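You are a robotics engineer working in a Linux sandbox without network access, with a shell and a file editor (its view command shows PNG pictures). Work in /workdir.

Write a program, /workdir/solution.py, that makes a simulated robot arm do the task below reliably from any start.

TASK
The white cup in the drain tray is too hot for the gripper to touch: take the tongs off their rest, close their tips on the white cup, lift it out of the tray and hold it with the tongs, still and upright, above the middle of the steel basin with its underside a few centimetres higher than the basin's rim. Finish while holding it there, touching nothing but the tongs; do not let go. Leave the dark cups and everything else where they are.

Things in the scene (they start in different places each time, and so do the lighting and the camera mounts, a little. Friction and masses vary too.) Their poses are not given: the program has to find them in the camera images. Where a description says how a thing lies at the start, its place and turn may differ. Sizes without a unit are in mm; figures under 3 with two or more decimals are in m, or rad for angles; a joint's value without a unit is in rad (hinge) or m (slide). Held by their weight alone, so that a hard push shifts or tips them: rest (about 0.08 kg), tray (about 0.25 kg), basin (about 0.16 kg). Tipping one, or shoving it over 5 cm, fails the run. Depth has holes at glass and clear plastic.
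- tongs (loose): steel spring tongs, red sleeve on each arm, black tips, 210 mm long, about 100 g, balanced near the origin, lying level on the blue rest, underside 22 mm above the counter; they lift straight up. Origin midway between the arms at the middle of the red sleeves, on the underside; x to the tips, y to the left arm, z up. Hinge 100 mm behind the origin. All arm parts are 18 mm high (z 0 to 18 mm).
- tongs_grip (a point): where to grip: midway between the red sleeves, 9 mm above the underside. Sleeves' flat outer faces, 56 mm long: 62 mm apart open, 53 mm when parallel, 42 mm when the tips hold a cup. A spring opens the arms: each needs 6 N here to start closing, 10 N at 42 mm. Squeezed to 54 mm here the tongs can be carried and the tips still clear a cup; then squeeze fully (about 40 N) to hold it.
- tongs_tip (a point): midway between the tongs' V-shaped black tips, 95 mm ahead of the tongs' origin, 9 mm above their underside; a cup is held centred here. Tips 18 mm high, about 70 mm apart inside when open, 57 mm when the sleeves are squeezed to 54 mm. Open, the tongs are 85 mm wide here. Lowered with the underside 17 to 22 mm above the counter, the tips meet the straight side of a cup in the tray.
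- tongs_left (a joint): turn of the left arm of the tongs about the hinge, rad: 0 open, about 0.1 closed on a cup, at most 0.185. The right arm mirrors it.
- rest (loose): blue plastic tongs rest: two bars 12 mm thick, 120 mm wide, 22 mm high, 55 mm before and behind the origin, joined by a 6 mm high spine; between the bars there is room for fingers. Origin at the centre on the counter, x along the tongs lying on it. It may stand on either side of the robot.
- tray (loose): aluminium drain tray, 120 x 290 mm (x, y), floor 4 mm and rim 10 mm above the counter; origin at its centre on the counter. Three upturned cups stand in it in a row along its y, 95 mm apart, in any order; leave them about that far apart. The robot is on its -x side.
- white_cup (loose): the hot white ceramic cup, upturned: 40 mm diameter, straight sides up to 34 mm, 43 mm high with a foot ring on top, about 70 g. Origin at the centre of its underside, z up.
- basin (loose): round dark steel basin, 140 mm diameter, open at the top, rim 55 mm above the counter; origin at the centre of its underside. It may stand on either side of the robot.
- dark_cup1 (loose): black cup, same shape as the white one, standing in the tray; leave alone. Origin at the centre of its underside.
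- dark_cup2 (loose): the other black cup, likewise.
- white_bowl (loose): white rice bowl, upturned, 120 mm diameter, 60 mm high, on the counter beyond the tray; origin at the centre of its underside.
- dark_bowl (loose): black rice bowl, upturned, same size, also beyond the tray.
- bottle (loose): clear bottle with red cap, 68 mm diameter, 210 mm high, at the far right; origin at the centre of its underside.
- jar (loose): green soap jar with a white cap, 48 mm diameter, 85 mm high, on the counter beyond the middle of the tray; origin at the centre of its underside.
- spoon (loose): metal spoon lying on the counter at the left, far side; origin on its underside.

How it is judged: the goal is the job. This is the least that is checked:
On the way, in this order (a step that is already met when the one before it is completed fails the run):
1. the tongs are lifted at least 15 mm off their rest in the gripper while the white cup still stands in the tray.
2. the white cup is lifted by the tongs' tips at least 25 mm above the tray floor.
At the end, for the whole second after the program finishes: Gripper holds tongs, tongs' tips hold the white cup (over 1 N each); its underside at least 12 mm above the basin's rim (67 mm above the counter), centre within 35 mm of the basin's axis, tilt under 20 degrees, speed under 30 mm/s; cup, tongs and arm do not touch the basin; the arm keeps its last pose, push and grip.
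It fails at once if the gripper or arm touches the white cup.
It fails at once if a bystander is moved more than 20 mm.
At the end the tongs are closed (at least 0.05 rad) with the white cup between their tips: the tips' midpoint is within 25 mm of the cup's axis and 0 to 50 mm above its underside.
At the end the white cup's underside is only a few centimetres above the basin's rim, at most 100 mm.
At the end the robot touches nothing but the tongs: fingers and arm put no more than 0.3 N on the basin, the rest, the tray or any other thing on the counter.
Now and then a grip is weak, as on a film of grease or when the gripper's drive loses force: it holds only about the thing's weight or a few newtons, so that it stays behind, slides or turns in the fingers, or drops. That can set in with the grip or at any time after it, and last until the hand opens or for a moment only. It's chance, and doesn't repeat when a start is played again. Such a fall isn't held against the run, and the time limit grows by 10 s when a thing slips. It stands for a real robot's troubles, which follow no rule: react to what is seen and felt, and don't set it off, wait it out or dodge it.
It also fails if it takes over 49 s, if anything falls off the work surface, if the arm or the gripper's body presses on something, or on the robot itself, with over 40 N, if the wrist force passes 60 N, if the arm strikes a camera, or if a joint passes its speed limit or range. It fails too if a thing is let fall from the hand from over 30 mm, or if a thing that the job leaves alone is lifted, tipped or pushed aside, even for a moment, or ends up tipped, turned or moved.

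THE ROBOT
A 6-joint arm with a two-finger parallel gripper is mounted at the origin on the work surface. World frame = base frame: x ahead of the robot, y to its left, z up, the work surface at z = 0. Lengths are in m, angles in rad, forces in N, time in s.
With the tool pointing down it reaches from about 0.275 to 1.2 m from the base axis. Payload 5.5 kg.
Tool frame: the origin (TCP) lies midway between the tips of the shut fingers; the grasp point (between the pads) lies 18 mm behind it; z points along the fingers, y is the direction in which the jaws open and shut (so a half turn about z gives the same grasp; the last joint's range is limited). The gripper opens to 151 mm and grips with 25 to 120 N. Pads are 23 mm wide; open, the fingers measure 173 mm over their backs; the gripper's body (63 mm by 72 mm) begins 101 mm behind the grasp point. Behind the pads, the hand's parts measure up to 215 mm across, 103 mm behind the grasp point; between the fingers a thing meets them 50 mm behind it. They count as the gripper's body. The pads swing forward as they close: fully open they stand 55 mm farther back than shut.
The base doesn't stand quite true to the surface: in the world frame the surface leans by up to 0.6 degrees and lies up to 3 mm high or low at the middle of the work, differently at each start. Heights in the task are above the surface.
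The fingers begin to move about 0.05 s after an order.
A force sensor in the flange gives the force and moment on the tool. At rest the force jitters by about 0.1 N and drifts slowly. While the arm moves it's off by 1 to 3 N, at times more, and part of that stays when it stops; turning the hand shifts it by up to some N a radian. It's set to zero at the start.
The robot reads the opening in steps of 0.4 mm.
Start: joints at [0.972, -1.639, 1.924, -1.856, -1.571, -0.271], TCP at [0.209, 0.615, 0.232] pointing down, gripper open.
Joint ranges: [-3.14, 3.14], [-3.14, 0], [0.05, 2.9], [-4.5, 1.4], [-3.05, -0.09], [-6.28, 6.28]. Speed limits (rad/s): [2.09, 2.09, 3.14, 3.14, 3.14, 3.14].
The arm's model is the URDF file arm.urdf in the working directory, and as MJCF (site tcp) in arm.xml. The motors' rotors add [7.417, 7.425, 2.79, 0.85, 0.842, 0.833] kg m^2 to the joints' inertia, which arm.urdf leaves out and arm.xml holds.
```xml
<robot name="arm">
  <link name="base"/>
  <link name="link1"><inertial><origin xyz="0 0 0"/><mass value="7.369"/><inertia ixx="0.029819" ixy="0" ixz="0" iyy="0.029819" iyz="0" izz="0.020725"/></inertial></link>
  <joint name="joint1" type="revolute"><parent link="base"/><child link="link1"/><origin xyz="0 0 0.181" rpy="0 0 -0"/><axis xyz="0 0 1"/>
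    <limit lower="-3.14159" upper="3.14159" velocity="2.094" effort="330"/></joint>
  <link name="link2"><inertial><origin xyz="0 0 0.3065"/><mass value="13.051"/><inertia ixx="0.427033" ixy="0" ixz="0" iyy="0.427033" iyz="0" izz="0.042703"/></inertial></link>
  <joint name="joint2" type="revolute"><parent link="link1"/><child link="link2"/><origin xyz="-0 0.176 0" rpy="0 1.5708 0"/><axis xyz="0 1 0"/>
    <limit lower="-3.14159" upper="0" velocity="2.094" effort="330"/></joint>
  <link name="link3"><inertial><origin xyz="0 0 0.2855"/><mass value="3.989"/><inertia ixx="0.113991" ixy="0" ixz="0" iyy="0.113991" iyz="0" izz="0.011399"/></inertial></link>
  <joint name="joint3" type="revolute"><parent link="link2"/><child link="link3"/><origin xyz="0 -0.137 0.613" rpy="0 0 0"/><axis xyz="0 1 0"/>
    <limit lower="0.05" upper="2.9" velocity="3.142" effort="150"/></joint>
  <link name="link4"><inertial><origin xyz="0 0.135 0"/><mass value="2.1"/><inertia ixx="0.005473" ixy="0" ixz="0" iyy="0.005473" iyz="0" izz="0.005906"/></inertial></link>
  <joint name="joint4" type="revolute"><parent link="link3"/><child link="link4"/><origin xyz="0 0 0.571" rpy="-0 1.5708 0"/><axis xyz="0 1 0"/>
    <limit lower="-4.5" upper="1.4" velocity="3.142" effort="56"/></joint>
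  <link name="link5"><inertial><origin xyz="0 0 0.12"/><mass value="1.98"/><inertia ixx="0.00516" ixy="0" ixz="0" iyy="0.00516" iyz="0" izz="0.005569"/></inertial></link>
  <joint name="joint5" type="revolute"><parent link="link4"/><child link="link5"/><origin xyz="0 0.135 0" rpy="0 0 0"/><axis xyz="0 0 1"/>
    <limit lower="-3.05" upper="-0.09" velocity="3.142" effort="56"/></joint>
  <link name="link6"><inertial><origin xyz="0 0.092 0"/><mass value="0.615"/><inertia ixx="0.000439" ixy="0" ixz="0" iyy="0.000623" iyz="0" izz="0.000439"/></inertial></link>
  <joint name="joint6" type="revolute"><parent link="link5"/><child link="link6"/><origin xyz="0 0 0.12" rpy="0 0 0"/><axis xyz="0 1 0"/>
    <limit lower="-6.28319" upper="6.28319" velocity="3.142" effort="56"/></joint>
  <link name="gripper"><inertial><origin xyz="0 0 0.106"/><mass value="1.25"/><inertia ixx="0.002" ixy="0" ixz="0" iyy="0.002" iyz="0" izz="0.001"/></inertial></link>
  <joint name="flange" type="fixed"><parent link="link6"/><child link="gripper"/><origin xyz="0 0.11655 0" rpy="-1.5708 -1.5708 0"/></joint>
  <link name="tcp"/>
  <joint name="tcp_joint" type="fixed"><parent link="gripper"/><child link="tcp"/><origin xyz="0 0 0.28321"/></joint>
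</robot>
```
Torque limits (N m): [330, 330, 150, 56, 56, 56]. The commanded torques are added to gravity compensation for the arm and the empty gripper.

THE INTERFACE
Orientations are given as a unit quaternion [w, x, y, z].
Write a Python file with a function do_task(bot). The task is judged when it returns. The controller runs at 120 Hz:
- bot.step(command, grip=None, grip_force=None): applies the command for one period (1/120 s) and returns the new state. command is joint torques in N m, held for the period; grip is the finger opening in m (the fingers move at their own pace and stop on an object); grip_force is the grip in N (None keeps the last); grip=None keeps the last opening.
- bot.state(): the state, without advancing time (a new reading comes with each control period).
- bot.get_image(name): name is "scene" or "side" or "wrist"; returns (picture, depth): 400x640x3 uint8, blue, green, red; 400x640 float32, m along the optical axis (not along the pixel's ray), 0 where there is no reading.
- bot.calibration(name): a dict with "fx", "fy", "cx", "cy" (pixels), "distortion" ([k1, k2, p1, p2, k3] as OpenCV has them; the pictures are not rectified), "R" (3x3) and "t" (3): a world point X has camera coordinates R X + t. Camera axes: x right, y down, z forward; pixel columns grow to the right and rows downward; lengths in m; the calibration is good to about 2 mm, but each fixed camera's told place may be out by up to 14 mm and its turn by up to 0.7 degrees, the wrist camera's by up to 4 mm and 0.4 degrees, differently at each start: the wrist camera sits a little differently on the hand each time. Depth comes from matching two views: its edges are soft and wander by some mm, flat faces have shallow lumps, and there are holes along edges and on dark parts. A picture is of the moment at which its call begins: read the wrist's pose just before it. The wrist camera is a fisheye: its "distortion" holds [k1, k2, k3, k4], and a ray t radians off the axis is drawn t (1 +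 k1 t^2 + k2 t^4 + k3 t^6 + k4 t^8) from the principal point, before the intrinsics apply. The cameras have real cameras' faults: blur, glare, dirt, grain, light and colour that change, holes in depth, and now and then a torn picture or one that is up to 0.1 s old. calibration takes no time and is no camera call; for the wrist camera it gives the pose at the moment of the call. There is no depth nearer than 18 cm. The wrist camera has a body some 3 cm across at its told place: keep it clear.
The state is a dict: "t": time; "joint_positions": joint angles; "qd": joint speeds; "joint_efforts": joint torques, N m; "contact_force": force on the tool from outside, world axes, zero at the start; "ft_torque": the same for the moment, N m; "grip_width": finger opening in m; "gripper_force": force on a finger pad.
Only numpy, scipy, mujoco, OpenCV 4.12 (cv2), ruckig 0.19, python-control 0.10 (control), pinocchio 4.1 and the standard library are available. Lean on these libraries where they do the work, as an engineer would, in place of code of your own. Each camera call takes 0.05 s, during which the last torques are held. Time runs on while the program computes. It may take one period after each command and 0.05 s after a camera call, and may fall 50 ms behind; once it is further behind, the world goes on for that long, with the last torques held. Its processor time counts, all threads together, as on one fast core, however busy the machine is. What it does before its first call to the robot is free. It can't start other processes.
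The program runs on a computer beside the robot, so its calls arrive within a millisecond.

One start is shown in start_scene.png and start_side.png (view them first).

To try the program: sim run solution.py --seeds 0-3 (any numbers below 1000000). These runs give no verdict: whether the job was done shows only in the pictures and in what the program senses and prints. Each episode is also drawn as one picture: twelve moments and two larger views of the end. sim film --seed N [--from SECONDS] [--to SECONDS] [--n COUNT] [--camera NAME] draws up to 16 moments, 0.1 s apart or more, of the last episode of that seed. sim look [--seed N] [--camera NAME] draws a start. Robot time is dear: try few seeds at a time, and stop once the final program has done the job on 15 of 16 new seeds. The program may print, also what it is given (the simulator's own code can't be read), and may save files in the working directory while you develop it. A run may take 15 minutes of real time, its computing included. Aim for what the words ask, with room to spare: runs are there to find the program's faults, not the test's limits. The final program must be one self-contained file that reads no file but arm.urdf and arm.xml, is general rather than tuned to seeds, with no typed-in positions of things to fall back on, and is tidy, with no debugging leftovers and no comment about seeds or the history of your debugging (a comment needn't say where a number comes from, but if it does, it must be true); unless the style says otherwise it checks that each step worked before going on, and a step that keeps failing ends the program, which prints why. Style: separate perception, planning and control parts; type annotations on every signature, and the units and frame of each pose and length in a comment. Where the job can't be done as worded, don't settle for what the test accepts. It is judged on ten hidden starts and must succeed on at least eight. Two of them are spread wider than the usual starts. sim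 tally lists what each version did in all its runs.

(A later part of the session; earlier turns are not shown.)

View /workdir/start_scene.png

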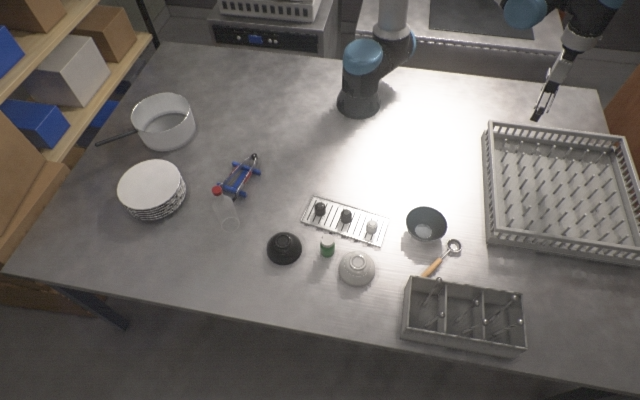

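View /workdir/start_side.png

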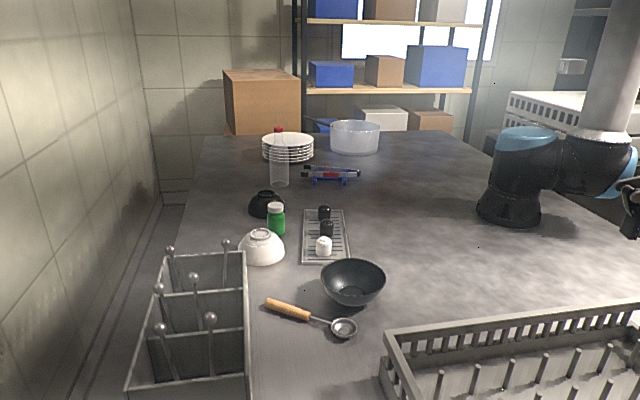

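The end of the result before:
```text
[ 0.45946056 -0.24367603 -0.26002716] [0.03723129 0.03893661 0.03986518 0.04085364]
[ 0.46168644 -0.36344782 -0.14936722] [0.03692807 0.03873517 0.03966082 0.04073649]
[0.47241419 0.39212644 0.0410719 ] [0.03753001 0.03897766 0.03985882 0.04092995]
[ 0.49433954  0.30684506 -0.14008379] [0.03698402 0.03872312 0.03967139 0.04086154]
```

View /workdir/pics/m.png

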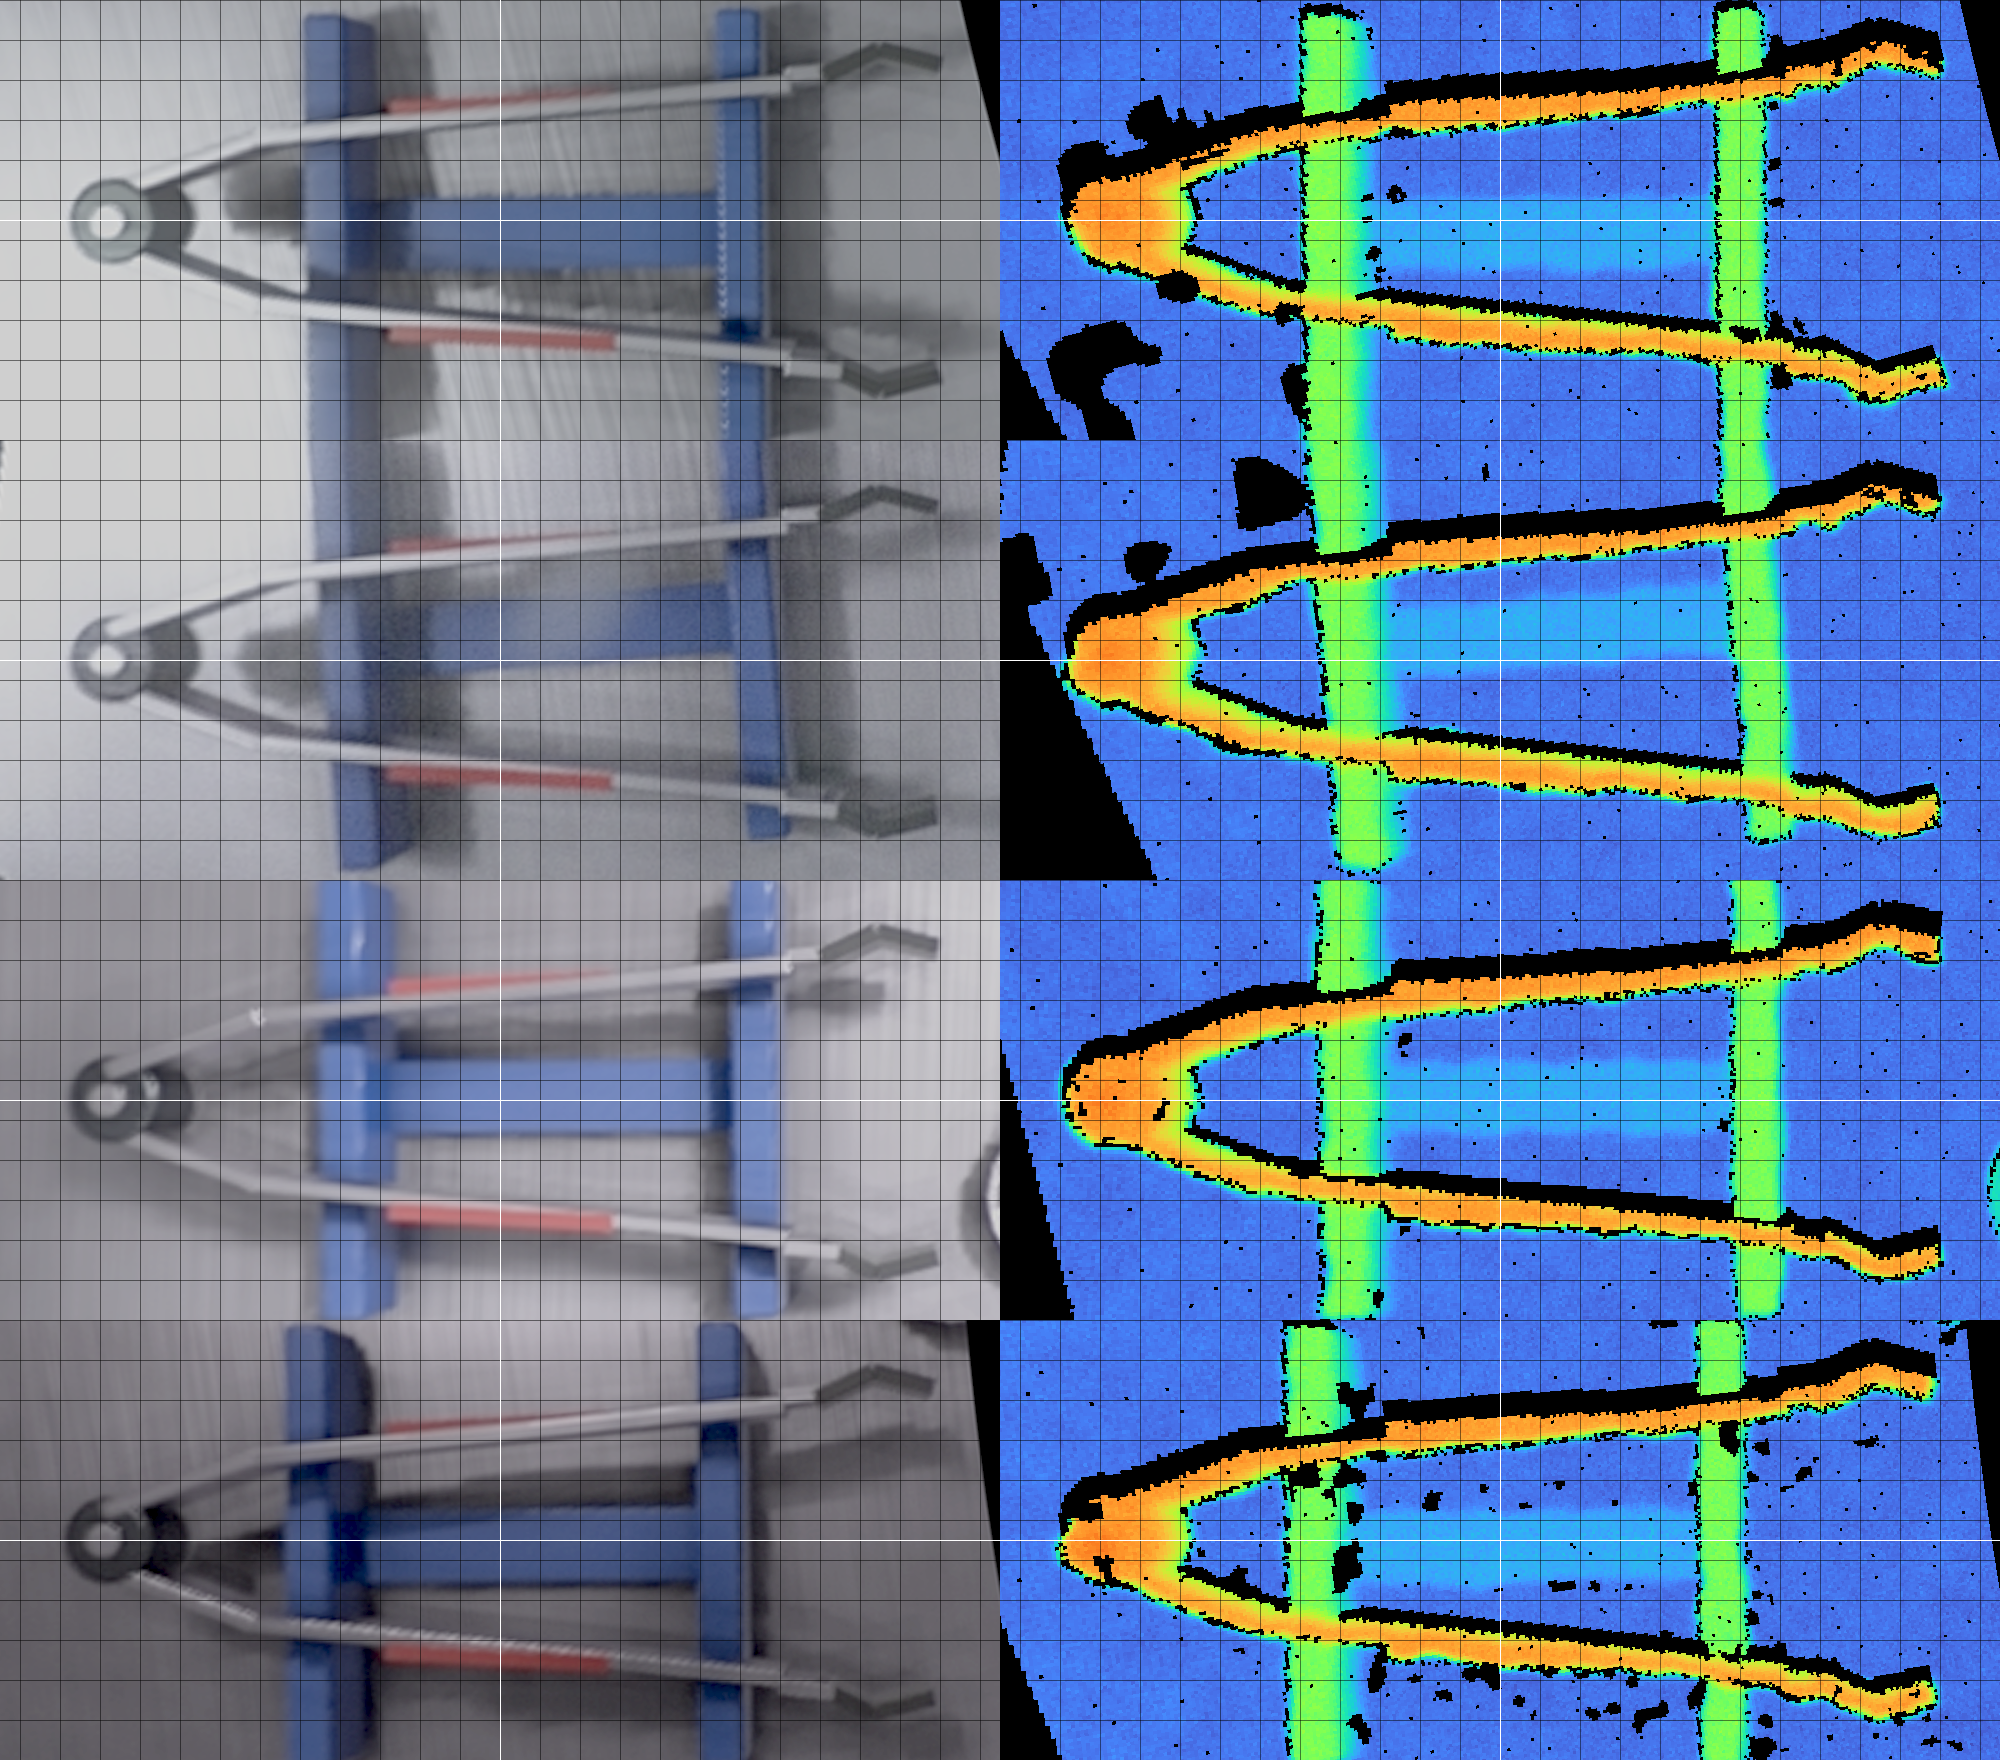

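```bash
cd /workdir; cat > solution.py <<'EOF'
"""Take the tongs, lift the hot white cup with them and hold it above the basin.

Units are m, rad, N and s throughout. Frames:
  world  the robot's base: x ahead, y left, z up.
  hand   origin at the TCP, x towards the wrist camera, z back up the hand; it is
         the tool frame turned over, so an upright hand has only a heading.
  tongs  origin on the underside between the sleeves, x to the tips, z up.
A "height" is measured from the counter, which is not quite the plane z = 0.
"""
from __future__ import annotations

from dataclasses import dataclass
from itertools import combinations
from typing import Any, Callable

import cv2
import numpy as np
import pinocchio as pin
import ruckig
from scipy import ndimage
from scipy.interpolate import CubicSpline
from scipy.optimize import least_squares

Array = np.ndarray
Pose = pin.SE3

# ------------------------------------------------------------ known shapes (m)

TONGS_HEIGHT = 0.018
TONGS_HINGE = np.array([-0.100, 0.0])  # tongs frame
TONGS_TIP = np.array([0.095, 0.0])  # tongs frame, midway between the tips
# Centre line of the open left arm from hinge to tip, tongs frame.
TONGS_ARM = np.array([[-0.104, 0.002], [-0.060, 0.0195], [0.072, 0.034],
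                      [0.082, 0.0365], [0.095, 0.0415], [0.110, 0.038]])
SLEEVES_OPEN = 0.062
CUP_RADIUS, CUP_HEIGHT, CUP_PITCH = 0.020, 0.043, 0.095
TRAY_FLOOR = 0.004
BASIN_RADIUS, BASIN_HEIGHT = 0.070, 0.055
BOTTLE_RADIUS, BOTTLE_HEIGHT = 0.034, 0.210
FINGER_LINK = 0.080  # length of the links on which the pads swing


class StepFailed(Exception):
    """A step did not work; the message says why."""


def level_pose(xy: Array, z: float, heading: float) -> Pose:
    """An upright pose at (xy, z) m, turned by heading rad about z."""
    return Pose(pin.rpy.rpyToMatrix(0.0, 0.0, float(heading)), np.array([xy[0], xy[1], z], float))


def raised(pose: Pose, dz: float) -> Pose:
    """The pose shifted by dz m along the z axis of the frame it is given in."""
    return Pose(pose.rotation, pose.translation + [0.0, 0.0, dz])


def heading_of(pose: Pose) -> float:
    """Direction of the pose's x axis about z, rad."""
    return float(np.arctan2(pose.rotation[1, 0], pose.rotation[0, 0]))


def direction(heading: float) -> Array:
    """Unit xy vector of a heading in rad."""
    return np.array([np.cos(heading), np.sin(heading)])


def place(points: Array, xy: Array, heading: Array | float) -> Array:
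    """World xy (..., n, 2) of a body's points (n, 2+) at origins xy (..., 2) and headings; m, rad."""
    cos, sin = np.cos(heading)[..., None], np.sin(heading)[..., None]
    x, y = points[:, 0], points[:, 1]
    return np.stack([xy[..., :1] + cos * x - sin * y, xy[..., 1:] + sin * x + cos * y], -1)


def resample(line: Array, spacing: float) -> Array:
    """Evenly spaced points, at most spacing apart, along a polyline; same units and frame."""
    along = np.r_[0.0, np.cumsum(np.linalg.norm(np.diff(line, axis=0), axis=1))]
    marks = np.linspace(0.0, along[-1], int(along[-1] / spacing) + 2)
    return np.column_stack([np.interp(marks, along, column) for column in line.T])


def pad_swing(width: float) -> float:
    """How far (m) the fingertips stand behind the TCP at an opening of width m."""
    return FINGER_LINK - float(np.sqrt(FINGER_LINK ** 2 - (width / 2) ** 2))


def tongs_arm(width: float) -> Array:
    """Centre line of the left arm (m, tongs frame) with the sleeves squeezed to width m."""
    closure = max(SLEEVES_OPEN - width, 0.0) / (2 * -TONGS_HINGE[0])
    return place(TONGS_ARM - TONGS_HINGE, TONGS_HINGE, -closure)


def tongs_outline(width: float, spacing: float) -> Array:
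    """Points spacing m apart along both arms (m, tongs frame) at a sleeve width of width m."""
    left = resample(tongs_arm(width), spacing)
    return np.vstack([left, left * [1, -1]])


# ------------------------------------------------------------------ perception

CELL = 0.004  # m, side of a cell of the top-down maps
MAP_CORNER = np.array([0.0, -0.8])  # m, world xy
MAP_SHAPE = (275, 400)  # cells along x and y


def cell_of(xy: Array) -> tuple[Array, Array]:
    """Map indices of world points (..., 2) in m, clamped to the map."""
    index = ((xy - MAP_CORNER) / CELL).astype(np.int32)
    return np.clip(index[..., 0], 0, MAP_SHAPE[0] - 1), np.clip(index[..., 1], 0, MAP_SHAPE[1] - 1)


def centre_of(cell: Array | tuple) -> Array:
    """World xy (m) of the middle of a map cell."""
    return MAP_CORNER + (np.asarray(cell) + 0.5) * CELL


CELL_CENTRES = centre_of(np.moveaxis(np.indices(MAP_SHAPE), 0, -1))  # m, world xy


def within(xy: Array, radius: float) -> Array:
    """Mask of the map cells within radius m of a world point in m."""
    return np.hypot(CELL_CENTRES[..., 0] - xy[0], CELL_CENTRES[..., 1] - xy[1]) <= radius


def ring(inner: float, outer: float) -> Array:
    """Filter kernel of the cells between two radii in m."""
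    offsets = np.arange(-int(outer / CELL), int(outer / CELL) + 1) * CELL
    radius = np.hypot(*np.meshgrid(offsets, offsets))
    return ((radius >= inner) & (radius <= outer)).astype(np.uint8)


def ring_mean(image: Array, inner: float, outer: float) -> Array:
    """For each map cell, the mean of the map between two radii in m around it."""
    kernel = ring(inner, outer).astype(np.float32)
    return cv2.filter2D(image, -1, kernel / kernel.sum())


def peaks(score: Array, floor: float, spacing: float) -> list[Array]:
    """World xy (m) of a map's maxima above floor and about spacing m apart, best first."""
    size = 2 * int(spacing / CELL) + 1
    cells = np.argwhere((score > floor) & (score == cv2.dilate(score, np.ones((size, size), np.uint8))))
    return [centre_of(cell) for cell in sorted(cells, key=lambda cell: -score[tuple(cell)])]


def pixel_rays(calibration: dict, fisheye: bool) -> Array:
    """Each pixel's point at 1 m depth, camera frame, as (400, 640, 3)."""
    matrix = np.array([[calibration["fx"], 0, calibration["cx"]],
                       [0, calibration["fy"], calibration["cy"]], [0, 0, 1.0]])
    pixels = np.stack(np.meshgrid(np.arange(640.0), np.arange(400.0)), -1).reshape(-1, 1, 2)
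    undistort = cv2.fisheye.undistortPoints if fisheye else cv2.undistortPoints
    flat = undistort(pixels, matrix, np.asarray(calibration["distortion"], float))
    return np.dstack([flat.reshape(400, 640, 2), np.ones((400, 640))]).astype(np.float32)


def transform(pose: Pose, points: Array) -> Array:
    """Points (n, 3) in m taken from the pose's own frame to the frame it is given in."""
    return points @ pose.rotation.T.astype(points.dtype) + pose.translation.astype(points.dtype)


@dataclass
class Counter:
    """The counter as the world plane z = a x + b y + c, in m."""
    coefficients: Array

    def z(self, xy: Array) -> Array:
        """World z (m) of the counter at world xy (..., 2) in m."""
        return xy @ self.coefficients[:2] + self.coefficients[2]

    @staticmethod
    def fit(points: Array, noise: float) -> Counter:
        """The lowest large plane among world points (m) with a depth noise of noise m."""
        points = points[np.abs(points[:, 2]) < 0.05].astype(float)
        if len(points) < 300:
            raise StepFailed("the camera does not see the counter")
        design = np.column_stack([points[:, :2], np.ones(len(points))])
        plane = np.array([0.0, 0.0, np.percentile(points[:, 2], 30)])
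        bands = [(-20, 4)] * 2 + [(-10, 2)] * 3 + [(-5, 1)] * 4 + [(-2, 2)] * 2
        for low, high in bands:
            error = (points[:, 2] - design @ plane) / noise
            keep = (error > low) & (error < high)
            plane = np.linalg.lstsq(design[keep], points[keep, 2], rcond=None)[0]
        return Counter(plane)


class View:
    """What a camera saw, as world points (m) and as top-down maps of height (m) and colour."""

    def __init__(self, points: Array, colours: Array, noise: float) -> None:
        far_corner = centre_of(MAP_SHAPE) - CELL
        x, y, z = points.T
        keep = (x > MAP_CORNER[0]) & (x < far_corner[0]) & (y > MAP_CORNER[1]) & (y < far_corner[1]) & (z > -0.05)
        self.points, self.colours = points[keep], colours[keep]
        self.counter = Counter.fit(self.points[::23], noise)
        self.heights = self.points[:, 2] - self.counter.z(self.points[:, :2])
        cells = np.ravel_multi_index(cell_of(self.points[:, :2]), MAP_SHAPE)

        def spread(weights: Array | None) -> Array:
            total = np.bincount(cells, weights, MAP_SHAPE[0] * MAP_SHAPE[1])
            return cv2.GaussianBlur(total.reshape(MAP_SHAPE).astype(np.float32), (0, 0), 0.7)

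        count = spread(None)
        self.seen = count > 0.05
        count += 1e-6
        self.height_map = spread(self.heights) / count
        self.colour_map = np.dstack([spread(channel) / count for channel in self.colours.T])

    def near(self, xy: Array, radius: float) -> Array:
        """Indices of the points within radius m of a world xy in m."""
        offset = self.points[:, :2] - xy.astype(np.float32)
        return np.flatnonzero(offset[:, 0] ** 2 + offset[:, 1] ** 2 < radius ** 2)


@dataclass
class Cup:
    """An upright cup."""
    xy: Array  # m, world
    base: float  # m, world z of its underside
    brightness: float  # grey level of its top


def cup_spots(view: View) -> list[Array]:
    """World xy (m) of the lone bumps of about a cup's size."""
    height = np.clip(view.height_map, 0.0, 0.12)
    top = ring_mean(height, 0.0, 0.012)
    around = np.sqrt(np.abs(ring_mean(height ** 2, 0.032, 0.046)))
    return peaks(np.where(top < CUP_HEIGHT + 0.012, top - around, 0), 0.018, 0.02)[:14]


def pick_cup_row(spots: list[Array]) -> list[Array]:
    """The three of the spots (m, world xy) that stand most like the row in the tray, in order of y."""
    def misfit(row: tuple[Array, ...]) -> float:
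        span = row[2] - row[0]
        return (2 * abs(np.linalg.norm(span) - 2 * CUP_PITCH) + 0.1 * abs(span[0])
                + np.linalg.norm(row[1] - (row[0] + row[2]) / 2))

    rows = list(combinations(sorted(spots, key=lambda spot: spot[1]), 3))
    if not rows or misfit(best := min(rows, key=misfit)) > 0.12:
        raise StepFailed("no row of three cups in sight")
    return list(best)


def measure_cup(view: View, xy: Array) -> Cup | None:
    """The upright cup near xy (m, world), from the outline of its top; None if there is none."""
    for radius in (0.030, 0.026):
        near = view.near(xy, radius)
        if len(near) < 200:
            return None
        top = np.percentile(view.heights[near], 92)
        near = near[view.heights[near] > top - 0.007]
        outline = cv2.convexHull(1000 * view.points[near, :2])
        moments = cv2.moments(outline)
        if moments["m00"] < 1:
            return None
        xy = np.array([moments["m10"], moments["m01"]]) / moments["m00"] / 1000
    radii = np.linalg.norm(outline[:, 0] / 1000 - xy, axis=1)
    if not (-0.003 < top - CUP_HEIGHT < TRAY_FLOOR + 0.004
            and 0.6 * CUP_RADIUS < radii.min() and radii.max() < 1.2 * CUP_RADIUS):
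        return None
    floor = TRAY_FLOOR if top - CUP_HEIGHT > TRAY_FLOOR / 2 - 0.0005 else 0.0
    return Cup(xy, float(view.counter.z(xy)) + floor, float(np.median(view.colours[near])))


def find_cups(view: View) -> list[Cup]:
    """All the upright cups in a wrist view."""
    return [cup for spot in cup_spots(view) if (cup := measure_cup(view, spot))]


def basin_spots(view: View) -> list[Array]:
    """World xy (m) of the dark, hollow, round things of the basin's size, likeliest first."""
    height = np.clip(view.height_map, 0.0, 0.12)
    hollow = (ring_mean(np.minimum(height, 0.04), 0.050, 0.068)
              - ring_mean(height, 0.0, 0.025) - 0.5 * ring_mean(height, 0.080, 0.090))
    grey = view.colour_map.mean(axis=2)
    shade = np.log(np.where(view.seen, grey, np.median(grey[view.seen])) + 5)
    dark = ring_mean(shade, 0.080, 0.090) - ring_mean(shade, 0.0, 0.065)
    return peaks(np.maximum(hollow, 0) * np.maximum(dark, 0), 0.0005, 0.06)[:3]


def measure_basin(view: View, xy: Array) -> Array | None:
    """World xy (m) of the middle of the basin's rim near xy; None if no such rim is there."""
    near = view.near(xy, BASIN_RADIUS + 0.05)
    rim = view.points[near[np.abs(view.heights[near] - BASIN_HEIGHT + 0.002) < 0.007], :2].astype(float)
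    if len(rim) < 100:
        return None

    def off_rim(centre: Array) -> Array:
        return np.linalg.norm(rim - centre, axis=1) - (BASIN_RADIUS - 0.003)

    for scale in (0.015, 0.003):
        xy = least_squares(off_rim, xy, loss="cauchy", f_scale=scale).x
    spokes = rim[np.abs(off_rim(xy)) < 0.005] - xy
    sectors = np.histogram(np.arctan2(spokes[:, 1], spokes[:, 0]), 12, (-np.pi, np.pi))[0]
    return xy if np.count_nonzero(sectors > 3) >= 8 else None


def find_rest(view: View) -> Array:
    """World xy (m) of the low blue thing on the counter."""
    blue, green, red = np.moveaxis(view.colour_map, -1, 0)
    blueness = (blue - np.maximum(green, red)) / ((blue + green + red) / 3 + 20)
    blueness = np.maximum(blueness - np.median(blueness[view.seen]), 0)
    low = view.seen & (cv2.dilate(view.height_map, ring(0.0, 0.02)) < 0.06)
    spots = peaks(ring_mean(blueness * low, 0.0, 0.075), 0.01, 0.07)
    if not spots:
        raise StepFailed("the tongs' rest is not in sight")
    return spots[0]


def find_bottle(view: View) -> Array | None:
    """World xy (m) of the clear bottle, which shows in depth only by its red cap."""
    high = np.flatnonzero(np.abs(view.heights - BOTTLE_HEIGHT + 0.01) < 0.03)
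    blue, green, red = view.colours[high].astype(float).T
    cap = high[(red > 1.3 * np.maximum(blue, green)) & (green < 1.25 * blue + 5)]
    return np.median(view.points[cap, :2], axis=0) if len(cap) >= 5 else None


def off_arms(points: Array, width: float) -> Array:
    """Distance (m) in plan of points (m, tongs frame) from the nearer arm at a sleeve width of width m."""
    arm = tongs_arm(width)
    x = points[:, 0] - arm[:-1, :1]
    y = np.abs(points[:, 1]) - arm[:-1, 1:]
    dx, dy = np.diff(arm, axis=0).T[..., None]
    share = np.clip((x * dx + y * dy) / (dx * dx + dy * dy), 0, 1)
    return np.hypot(x - share * dx, y - share * dy).min(axis=0)


def arm_tops(points: Array, pose: Pose, width: float, slack: float) -> Array:
    """Those points within slack m of the upper edges of tongs at pose, both in one frame, in m."""
    local = transform(pose.inverse(), points)
    level = np.flatnonzero((np.abs(local[:, 2] - TONGS_HEIGHT) < slack)
                           & (np.abs(local[:, 1]) < 0.06) & (np.abs(local[:, 0]) < 0.13))
    return points[level[off_arms(local[level], width) < slack + 0.002]]


def fit_tongs(points: Array, pose: Pose, width: float, leeway: Array) -> tuple[Pose, float]:
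    """Refine the tongs' pose against points in the same frame (m).

    leeway is how far off the given pose may be in x, y, z (m), roll, pitch and yaw (rad).
    Also returns the share of the arms' length that the points bear out.
    """
    def moved(step: Array) -> Pose:
        return pose * Pose(pin.exp3(step[3:]), step[:3])

    def residuals(step: Array) -> Array:
        local = transform(moved(step).inverse(), tops)
        return np.r_[off_arms(local, width) / 0.003, (local[:, 2] - TONGS_HEIGHT) / 0.0015, step / leeway]

    step = np.zeros(6)
    for slack in (0.008, 0.004):
        tops = arm_tops(points, moved(step), width, slack).astype(float)
        if len(tops) < 30:
            return pose, 0.0
        tops = tops[::len(tops) // 500 + 1]
        step = least_squares(residuals, step, loss="soft_l1", f_scale=0.5, x_scale=leeway, max_nfev=15).x
    local = transform(moved(step).inverse(), arm_tops(points, moved(step), width, 0.003))
    filled = np.histogram2d(local[:, 0], local[:, 1], (20, 2), ((-0.09, 0.11), (-0.06, 0.06)))[0] >= 3
    return moved(step), float(filled.mean())


def find_tongs(view: View, xy: Array) -> Pose | None:
    """World pose (m) of the open tongs lying near xy (m, world); None if they are not seen."""
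    half, reach = 32, 36  # cells: half the template, and how far from xy to search
    height = np.clip(view.height_map, 0.0, 0.08)
    ridges = np.minimum(cv2.morphologyEx(height, cv2.MORPH_TOPHAT, ring(0.0, 0.012)), 0.015)
    row, column = cell_of(xy)
    size = 2 * (half + reach) + 1
    window = np.pad(ridges, half + reach)[row:row + size, column:column + size]
    outline = tongs_outline(SLEEVES_OPEN, 0.002)
    best = (-np.inf, xy, 0.0)
    for heading in np.radians(np.arange(-180, 180, 4)):
        cells = np.rint(place(outline, np.zeros(2), heading) / CELL).astype(int) + half
        template = np.zeros((2 * half + 1,) * 2, np.float32)
        np.add.at(template, tuple(cells.T), 1.0)
        template = cv2.GaussianBlur(template, (0, 0), 0.8) - cv2.GaussianBlur(template, (0, 0), 3.0)
        _, score, _, (j, i) = cv2.minMaxLoc(cv2.matchTemplate(window, template, cv2.TM_CCORR))
        if score > best[0]:
            best = (score, centre_of((row + i - reach, column + j - reach)), heading)
    _, xy, heading = best

    flat = level_pose(xy, float(view.counter.z(xy)), heading)
    points = view.points[view.near(xy, 0.135)]
    local = transform(flat.inverse(), points)
    local = local[(off_arms(local, SLEEVES_OPEN) < 0.004) & (local[:, 2] > 0.010)]
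    if len(local) < 100:
        return None
    local = local[::len(local) // 500 + 1].astype(float)
    z, pitch, roll = least_squares(
        lambda p: p[0] - p[1] * local[:, 0] + p[2] * local[:, 1] - local[:, 2],
        [np.median(local[:, 2]), 0.0, 0.0], loss="cauchy", f_scale=0.002).x
    guess = flat * Pose(pin.rpy.rpyToMatrix(roll, pitch, 0.0), np.array([0.0, 0.0, z - TONGS_HEIGHT]))
    pose, support = fit_tongs(points, guess, SLEEVES_OPEN, np.array([0.01, 0.01, 0.01, 0.1, 0.1, 0.1]))
    return pose if support >= 0.65 else None
EOF
cat > dev/t1.py <<'EOF'
import sys; sys.path.insert(0,'.')
from solution import *
import pickle,glob,time
np.set_printoptions(precision=4,suppress=True,linewidth=200)
RC={}
def mk(shots,wrist):
    c=shots[0][2]; key=(c['fx'],c['cx'])
    if key not in RC: RC[key]=pixel_rays(c,wrist)
    de=np.median([s[4] for s in shots],axis=0).astype(np.float32) if len(shots)==3 else shots[0][4]
    ok=de>0
    return View(transform(Pose(c['R'],c['t']).inverse(),RC[key][ok]*de[ok,None]),shots[0][3][ok],.001 if wrist else .003)
if __name__=='__main__':
  for f in sorted(glob.glob('data/st_*')):
    sh=pickle.load(open(f,'rb')); v=mk(sh[:3],False); t=time.time()
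    print(np.ravel(pick_cup_row(cup_spots(v))),np.ravel(basin_spots(v)),find_rest(v),find_bottle(v),round(time.time()-t,3))
  for f in sorted(glob.glob('data/ex3_*')):
    sh,_=pickle.load(open(f,'rb')); v0=mk(sh[:3],False); print(f)
    for s in sh[3:]:
        t=time.time(); v=mk([s],True); t1=time.time()
        if s[0].startswith('tray'): r=[(c.xy*1000).round(1).tolist()+[round(c.base*1000,1),c.brightness] for c in sorted(find_cups(v),key=lambda c:c.xy[1])]
        elif s[0]=='basin': r=measure_basin(v,basin_spots(v0)[0]),basin_spots(v)
        else: p=find_tongs(v,find_rest(v0)); r=p.translation,p.translation[2]-v.counter.z(p.translation[:2]),pin.rpy.matrixToRpy(p.rotation)
        print(' ',s[0],v.counter.coefficients,r,round(t1-t,3),round(time.time()-t1,3))
EOF
python3 dev/t1.py
```

```text
[ 0.566 -0.166  0.574 -0.074  0.578  0.014] [ 0.578 -0.318  0.434 -0.794  0.586 -0.122] [0.434 0.426] [ 0.7326 -0.34  ] 0.052
[ 0.578 -0.118  0.566 -0.03   0.574  0.05 ] [ 0.378 -0.286  0.426 -0.798  0.554 -0.078] [0.422 0.25 ] [ 0.7187 -0.3055] 0.042
[ 0.618 -0.054  0.594  0.034  0.57   0.126] [ 0.498 -0.37   0.578  0.082  0.63   0.006] [0.522 0.342] [ 0.7292 -0.3887] 0.042
[ 0.642 -0.082  0.618  0.03   0.606  0.102] [ 0.522  0.378  0.434 -0.798  0.874  0.23 ] [ 0.358 -0.326] [ 0.6921 -0.2855] 0.041
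[ 0.49  -0.122  0.486 -0.034  0.49   0.066] [ 0.49  -0.266  0.874  0.314  0.506 -0.174] [0.566 0.306] [ 0.6954 -0.344 ] 0.043
[ 0.498 -0.17   0.498 -0.082  0.486  0.018] [ 0.41   0.306  0.442 -0.798  0.226 -0.758] [ 0.502 -0.334] [ 0.7543 -0.3869] 0.044
[ 0.642 -0.13   0.63  -0.038  0.61   0.058] [ 0.43   0.406  0.43  -0.798  0.858  0.314] [ 0.454 -0.258] [ 0.6777 -0.3459] 0.044
[ 0.63  -0.15   0.654 -0.03   0.658  0.042] [ 0.586  0.37   0.454 -0.798  0.246 -0.754] [ 0.478 -0.358] [ 0.7611 -0.3324] 0.043
[ 0.666 -0.102  0.686 -0.006  0.69   0.082] [ 0.47   0.238  0.446 -0.798  0.422 -0.67 ] [ 0.45  -0.234] [ 0.7203 -0.2641] 0.043
[ 0.67  -0.102  0.674 -0.018  0.69   0.086] [ 0.41  -0.33   0.45  -0.794  0.906  0.218] [0.474 0.386] [ 0.7012 -0.3428] 0.05
[ 0.65  -0.102  0.65  -0.014  0.65   0.074] [ 0.522 -0.41   0.446 -0.798  0.866  0.306] [0.482 0.29 ] [ 0.7288 -0.2776] 0.047
[0.514 0.01  0.538 0.102 0.542 0.198] [ 0.402  0.362  0.31  -0.698  0.886  0.31 ] [ 0.446 -0.306] None 0.042
data/ex3_1781781.pkl
  trayA [-0.0085 -0.0011  0.0049] [[641.2, -31.2, 3.5, 25.0], [623.8, 62.3, 3.5, 20.0]] 0.11 0.047
  trayA [-0.0084 -0.001   0.0049] [[641.2, -31.2, 3.5, 23.0], [624.1, 62.2, 3.6, 19.0]] 0.063 0.043
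  basin [-0.0073  0.0004  0.0029] (array([0.4577, 0.4061]), [array([0.458, 0.406]), array([ 0.034, -0.002]), array([ 0.118, -0.018])]) 0.021 0.061
  basin [-0.0068  0.0004  0.0028] (array([0.4577, 0.4055]), [array([0.458, 0.406]), array([ 0.034, -0.002]), array([ 0.118, -0.018])]) 0.02 0.061
  trayB [-0.0052  0.0006  0.0029] [[375.6, -223.5, 0.8, 67.0], [656.8, -125.5, 3.4, 85.0], [644.6, -32.2, 3.5, 16.0], [628.6, 60.5, 3.7, 12.0]] 0.02 0.038
  trayB [-0.0053  0.0005  0.0029] [[374.9, -223.4, 0.8, 71.0], [656.7, -125.5, 3.4, 85.0], [644.7, -32.4, 3.5, 15.0], [631.1, 61.7, 3.6, 14.0]] 0.02 0.045
  trayC [-0.0071  0.0004  0.0043] [[656.1, -124.8, 3.6, 102.0], [643.0, -30.7, 3.7, 22.0], [625.7, 61.6, 3.9, 20.0]] 0.023 0.029
  trayC [-0.0073  0.0004  0.0044] [[655.8, -124.8, 3.6, 103.0], [642.8, -30.8, 3.7, 23.0], [625.4, 61.6, 3.8, 20.0]] 0.022 0.027
  trayD [-0.0073  0.0004  0.0042] [[656.3, -124.4, 3.4, 101.0], [642.4, -30.6, 3.5, 23.0]] 0.021 0.032
  trayD [-0.0074  0.0004  0.0042] [[655.9, -124.5, 3.4, 101.0], [643.2, -31.6, 3.5, 20.0]] 0.022 0.033
  tongsA [-0.0072  0.0002  0.0045] (array([ 0.4561, -0.2418,  0.0213]), np.float64(0.0201366540779092), array([ 0.0275,  0.0132, -0.2596])) 0.022 0.063
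  tongsA [-0.0066  0.0004  0.0042] (array([ 0.4561, -0.2416,  0.0211]), np.float64(0.02000611343233381), array([ 0.0299,  0.0176, -0.257 ])) 0.022 0.062
  tongsB [-0.0071  0.0004  0.0047] (array([ 0.4563, -0.2421,  0.0223]), np.float64(0.020954689097526565), array([ 0.0262,  0.0113, -0.2569])) 0.022 0.069
  tongsB [-0.0072  0.0004  0.0047] (array([ 0.456 , -0.2423,  0.0223]), np.float64(0.021013385563286597), array([ 0.0193,  0.0127, -0.2591])) 0.022 0.066
data/ex3_1821476.pkl
  trayA [-0.01    0.0028  0.0143] [[624.7, -141.9, 11.7, 24.0], [645.1, -27.5, 11.8, 91.0], [654.0, 44.6, 11.9, 17.0]] 0.021 0.036
  trayA [-0.0098  0.0028  0.0142] [[624.9, -141.4, 11.6, 23.0], [645.0, -27.5, 11.8, 88.0], [653.6, 45.1, 11.9, 20.0]] 0.022 0.033
  basin [-0.0083  0.0043  0.0121] (array([0.5989, 0.3681]), [array([0.598, 0.37 ]), array([0.634, 0.582]), array([0.37, 0.57])]) 0.022 0.06
  basin [-0.0085  0.0046  0.0121] (array([0.5987, 0.3689]), [array([0.598, 0.37 ]), array([0.378, 0.57 ]), array([0.638, 0.73 ])]) 0.021 0.064
  trayB [-0.006   0.0044  0.0118] [[626.2, -142.6, 11.4, 20.0], [646.9, -29.6, 11.8, 80.0]] 0.022 0.048
  trayB [-0.0063  0.0048  0.012 ] [[626.7, -142.2, 11.3, 19.0], [646.4, -29.7, 11.8, 83.0]] 0.021 0.035
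  trayC [-0.0085  0.0044  0.0129] [[646.7, -28.8, 11.2, 91.0], [654.8, 43.8, 11.5, 19.0]] 0.022 0.022
  trayC [-0.0081  0.0044  0.0126] [[646.5, -28.8, 11.3, 90.0], [654.9, 43.8, 11.5, 18.0]] 0.022 0.022
  trayD [-0.0081  0.0045  0.0131] [[646.5, -28.4, 11.8, 85.0], [654.6, 44.4, 12.0, 16.0]] 0.022 0.031
  trayD [-0.0082  0.0044  0.0132] [[646.5, -28.2, 11.8, 81.0]] 0.022 0.035
  tongsA [-0.0083  0.0046  0.014 ] (array([ 0.458 , -0.3618,  0.028 ]), np.float64(0.019457211725594947), array([ 0.0307,  0.0183, -0.1466])) 0.022 0.06
  tongsA [-0.0085  0.0045  0.0141] (array([ 0.4585, -0.3616,  0.0279]), np.float64(0.019362235057629778), array([ 0.039 ,  0.0133, -0.1527])) 0.022 0.062
  tongsB [-0.0084  0.0045  0.0135] (array([ 0.458 , -0.3625,  0.0287]), np.float64(0.020726209025339178), array([ 0.0217,  0.0134, -0.1521])) 0.022 0.066
  tongsB [-0.0084  0.0044  0.0134] (array([ 0.4581, -0.3624,  0.0286]), np.float64(0.020619078129593987), array([ 0.0302,  0.0142, -0.15  ])) 0.022 0.064
data/ex3_1999181.pkl
  trayA [ 0.0068  0.005  -0.0036] [[667.7, -97.0, 4.4, 40.0], [674.8, -15.6, 4.9, 158.0], [688.8, 90.7, 5.5, 49.0]] 0.026 0.036
  trayA [ 0.0066  0.0047 -0.0035] [[667.7, -97.6, 4.4, 40.0], [675.0, -15.5, 4.9, 158.0], [689.0, 90.6, 5.4, 48.0]] 0.023 0.032
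  basin [ 0.0086  0.0063 -0.0041] (array([ 0.4232, -0.3196]), [array([ 0.422, -0.318]), array([ 0.174, -0.682])]) 0.025 0.06
  basin [ 0.0085  0.0063 -0.0041] (array([ 0.4228, -0.3198]), [array([ 0.422, -0.318]), array([ 0.194, -0.658])]) 0.022 0.062
  trayB [ 0.0114  0.0064 -0.0068] [[670.5, -99.0, 4.2, 32.0], [678.5, -17.3, 4.8, 129.0]] 0.022 0.043
  trayB [ 0.0116  0.0063 -0.0069] [[670.1, -99.1, 4.2, 33.0], [678.2, -17.4, 4.8, 130.0]] 0.022 0.042
  trayC [ 0.009   0.0065 -0.0051] [[375.4, -372.1, -0.2, 45.0], [677.0, -15.6, 4.9, 154.0], [690.6, 89.6, 5.7, 46.0]] 0.023 0.035
  trayC [ 0.0087  0.0064 -0.0049] [[373.4, -372.1, -0.1, 45.0], [676.7, -15.8, 4.8, 154.0], [690.4, 89.4, 5.6, 45.0]] 0.023 0.036
  trayD [ 0.0085  0.0065 -0.0048] [[676.9, -15.4, 4.8, 153.0], [690.8, 89.7, 5.6, 42.0]] 0.022 0.041
  trayD [ 0.0085  0.0064 -0.0048] [[676.9, -15.8, 4.8, 153.0], [691.1, 89.3, 5.6, 43.0]] 0.022 0.039
  tongsA [ 0.0089  0.0064 -0.0066] (array([0.4689, 0.3933, 0.0201]), np.float64(0.020060275502700925), array([ 0.0334, -0.0034,  0.0377])) 0.024 0.067
  tongsA [ 0.0089  0.0064 -0.0066] (array([0.4692, 0.3934, 0.0199]), np.float64(0.0198401157096199), array([0.0353, 0.0003, 0.0393])) 0.024 0.064
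  tongsB [ 0.0087  0.0067 -0.0066] (array([0.4701, 0.3927, 0.0213]), np.float64(0.021160571296090776), array([ 0.0185, -0.0065,  0.0413])) 0.022 0.069
  tongsB [ 0.0084  0.0064 -0.0064] (array([0.4694, 0.3923, 0.0211]), np.float64(0.02105508213813133), array([ 0.0199, -0.0076,  0.0423])) 0.022 0.068
data/ex3_2023462.pkl
  trayA [ 0.0009  0.0092 -0.0015] [[653.4, -3.1, 3.0, 26.0], [655.9, 90.9, 3.9, 30.0]] 0.026 0.03
  trayA [ 0.0007  0.009  -0.0014] [[653.4, -3.3, 3.0, 26.0], [655.4, 90.7, 3.9, 25.0]] 0.026 0.026
  basin [ 0.0009  0.0079 -0.0016] (array([ 0.5342, -0.3924]), [array([ 0.53, -0.39]), array([ 0.698, -0.05 ])]) 0.022 0.059
  basin [ 0.0007  0.0081 -0.0014] (array([ 0.5337, -0.3922]), [array([ 0.53, -0.39]), array([ 0.694, -0.058]), array([ 0.438, -0.798])]) 0.021 0.067
  trayB [ 0.0002  0.0072 -0.001 ] [[653.2, -95.0, 2.4, 95.0], [654.4, -9.0, 3.0, 15.0], [657.6, 85.0, 3.7, 18.0]] 0.022 0.046
  trayB [-0.      0.0076 -0.0009] [[653.1, -95.0, 2.4, 96.0], [654.4, -8.9, 3.0, 15.0], [657.8, 84.6, 3.7, 15.0]] 0.021 0.033
  trayC [ 0.0009  0.008  -0.0017] [[653.9, -93.1, 2.2, 72.0], [654.9, -5.9, 2.9, 11.0], [656.7, 87.9, 3.6, 13.0]] 0.02 0.029
  trayC [ 0.0008  0.0081 -0.0016] [[654.0, -93.0, 2.2, 73.0], [654.9, -6.0, 2.9, 11.0], [656.7, 88.3, 3.7, 12.0]] 0.024 0.025
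  trayD [ 0.0008  0.0081 -0.0014] [[654.3, -5.4, 3.1, 17.0]] 0.023 0.04
  trayD [ 0.0011  0.008  -0.0016] [[654.6, -4.9, 3.1, 17.0]] 0.023 0.039
  tongsA [ 0.0009  0.0081 -0.0012] (array([0.4895, 0.3084, 0.0215]), np.float64(0.019790293933318878), array([ 0.0497,  0.009 , -0.1379])) 0.021 0.058
  tongsA [ 0.0008  0.0079 -0.0011] (array([0.4893, 0.3082, 0.0216]), np.float64(0.01980881081351472), array([ 0.0381,  0.0069, -0.1385])) 0.021 0.061
  tongsB [ 0.0004  0.0082 -0.0012] (array([0.4899, 0.3083, 0.0223]), np.float64(0.020763703274068856), array([ 0.0389,  0.0039, -0.1405])) 0.022 0.061
  tongsB [ 0.0006  0.0082 -0.0013] (array([0.4906, 0.3079, 0.0224]), np.float64(0.020870376068643587), array([ 0.029 ,  0.0049, -0.1394])) 0.022 0.064
```

```bash
cd /workdir; cat > dev/t2.py <<'EOF'
from t1 import *
for f in sorted(glob.glob('data/st_*')):
    sh=pickle.load(open(f,'rb')); v=mk(sh[:3],False)
    P=v.points[np.abs(v.heights-.205)<.015]; n=np.zeros(MAP_SHAPE,np.float32); np.add.at(n,cell_of(P[:,:2]),1)
    n=ring_mean(n,0,.02)*ring(0,.02).sum()
    print([(p.round(2).tolist(),int(n[cell_of(p)])) for p in peaks(n,8,.04)])
for f in sorted(glob.glob('data/ex3_*')):
    sh,_=pickle.load(open(f,'rb')); print(f)
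    for s in sh[3::2]:
      if s[0] in('trayC','trayD'):
        v=mk([s],True); sp=cup_spots(v); print(len(sp))
        for xy in pick_cup_row(sp):
            for radius in (.03,.026):
                near=v.near(xy,radius); top=np.percentile(v.heights[near],92); near=near[v.heights[near]>top-.007]
                o=cv2.convexHull(1000*v.points[near,:2]); m=cv2.moments(o); xy=np.array([m['m10'],m['m01']])/m['m00']/1000
            r=np.linalg.norm(o[:,0]/1000-xy,axis=1); print('  ',xy,round(top,4),r.min().round(4),r.max().round(4),(m['m00']/np.pi)**.5,np.median(v.colours[near]))
EOF
python3 dev/t2.py
```

```text
[([0.73, -0.35], 67), ([0.05, 0.03], 67)]
[([0.71, -0.31], 68), ([0.71, -0.31], 68), ([0.71, -0.31], 68), ([0.71, -0.31], 68), ([0.72, -0.31], 68), ([0.07, -0.0], 65)]
[([0.05, 0.02], 70), ([0.72, -0.39], 65)]
[([0.07, 0.01], 73), ([0.07, 0.01], 73), ([0.69, -0.29], 51), ([0.69, -0.29], 51), ([0.69, -0.29], 51)]
[([0.06, 0.05], 71), ([0.69, -0.35], 66), ([0.0, 0.08], 52)]
[([0.75, -0.39], 67), ([0.07, 0.01], 65)]
[([0.07, -0.0], 60), ([0.67, -0.35], 56), ([0.67, -0.35], 56), ([0.67, -0.35], 56), ([0.68, -0.35], 56)]
[([0.07, -0.01], 71), ([0.76, -0.34], 58), ([0.0, 0.07], 48)]
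[([0.07, 0.01], 75), ([0.72, -0.27], 64), ([0.72, -0.27], 64)]
[([0.07, 0.01], 69), ([0.0, 0.07], 67), ([0.69, -0.34], 65), ([0.7, -0.35], 65)]
[([0.06, 0.02], 76), ([0.07, 0.02], 76), ([0.0, 0.06], 66), ([0.72, -0.28], 63), ([0.73, -0.29], 63), ([0.73, -0.28], 63)]
[([0.0, 0.08], 64), ([0.08, -0.01], 63), ([0.09, 0.01], 63), ([0.72, -0.31], 46)]
data/ex3_1781781.pkl
6
   [ 0.6561 -0.1248] 0.0468 0.0166 0.0189 17.726033322001086 102.0
   [ 0.643  -0.0307] 0.0471 0.0175 0.0196 18.148911743563456 22.0
   [0.6257 0.0616] 0.0469 0.0176 0.0193 18.282071110544837 20.0
7
   [ 0.6563 -0.1244] 0.0466 0.0158 0.018 16.55503566306042 101.0
   [ 0.6424 -0.0306] 0.0473 0.0164 0.0184 17.29235125467686 23.0
   [0.6001 0.0452] 0.3032 0.0045 0.0153 7.092853207008762 22.0
data/ex3_1821476.pkl
4
   [ 0.6004 -0.1304] 0.1867 0.0049 0.0149 7.274543953010779 28.0
   [ 0.6467 -0.0288] 0.0468 0.0172 0.0193 18.089443226554913 91.0
   [0.6548 0.0438] 0.0468 0.0169 0.0197 18.06230724801534 19.0
8
   [ 0.6207 -0.13  ] 0.2972 0.006 0.0143 6.818213687605459 25.0
   [ 0.6465 -0.0284] 0.0467 0.017 0.0182 17.47432366054554 85.0
   [0.6546 0.0444] 0.047 0.0168 0.0187 17.490697092308924 16.0
data/ex3_1999181.pkl
7
   [ 0.6348 -0.0861] 0.1929 0.0052 0.0152 7.327570807146435 44.0
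   [ 0.677  -0.0156] 0.0468 0.0173 0.0185 17.701010417021603 154.0
   [0.6906 0.0896] 0.0468 0.0173 0.0199 18.0307986176857 46.0
10
   [ 0.655  -0.0851] 0.304 0.0044 0.0147 6.502688055268103 41.0
   [ 0.6769 -0.0154] 0.0469 0.0166 0.0188 17.479034907081598 153.0
   [0.6908 0.0897] 0.047 0.0172 0.0192 18.165483472457574 42.0
data/ex3_2023462.pkl
7
   [ 0.6539 -0.0931] 0.0469 0.0172 0.0193 17.921603055217833 72.0
   [ 0.6549 -0.0059] 0.0468 0.0175 0.0189 18.01747191464343 11.0
   [0.6567 0.0879] 0.0468 0.0174 0.0197 18.42154115068105 13.0
11
   [ 0.6266 -0.0921] 0.3033 0.0042 0.014 6.700110024584771 20.0
   [ 0.6543 -0.0054] 0.0467 0.016 0.0195 17.256302413286807 17.0
   [0.625  0.0644] 0.303 0.0082 0.0169 7.270044984577575 17.0
```

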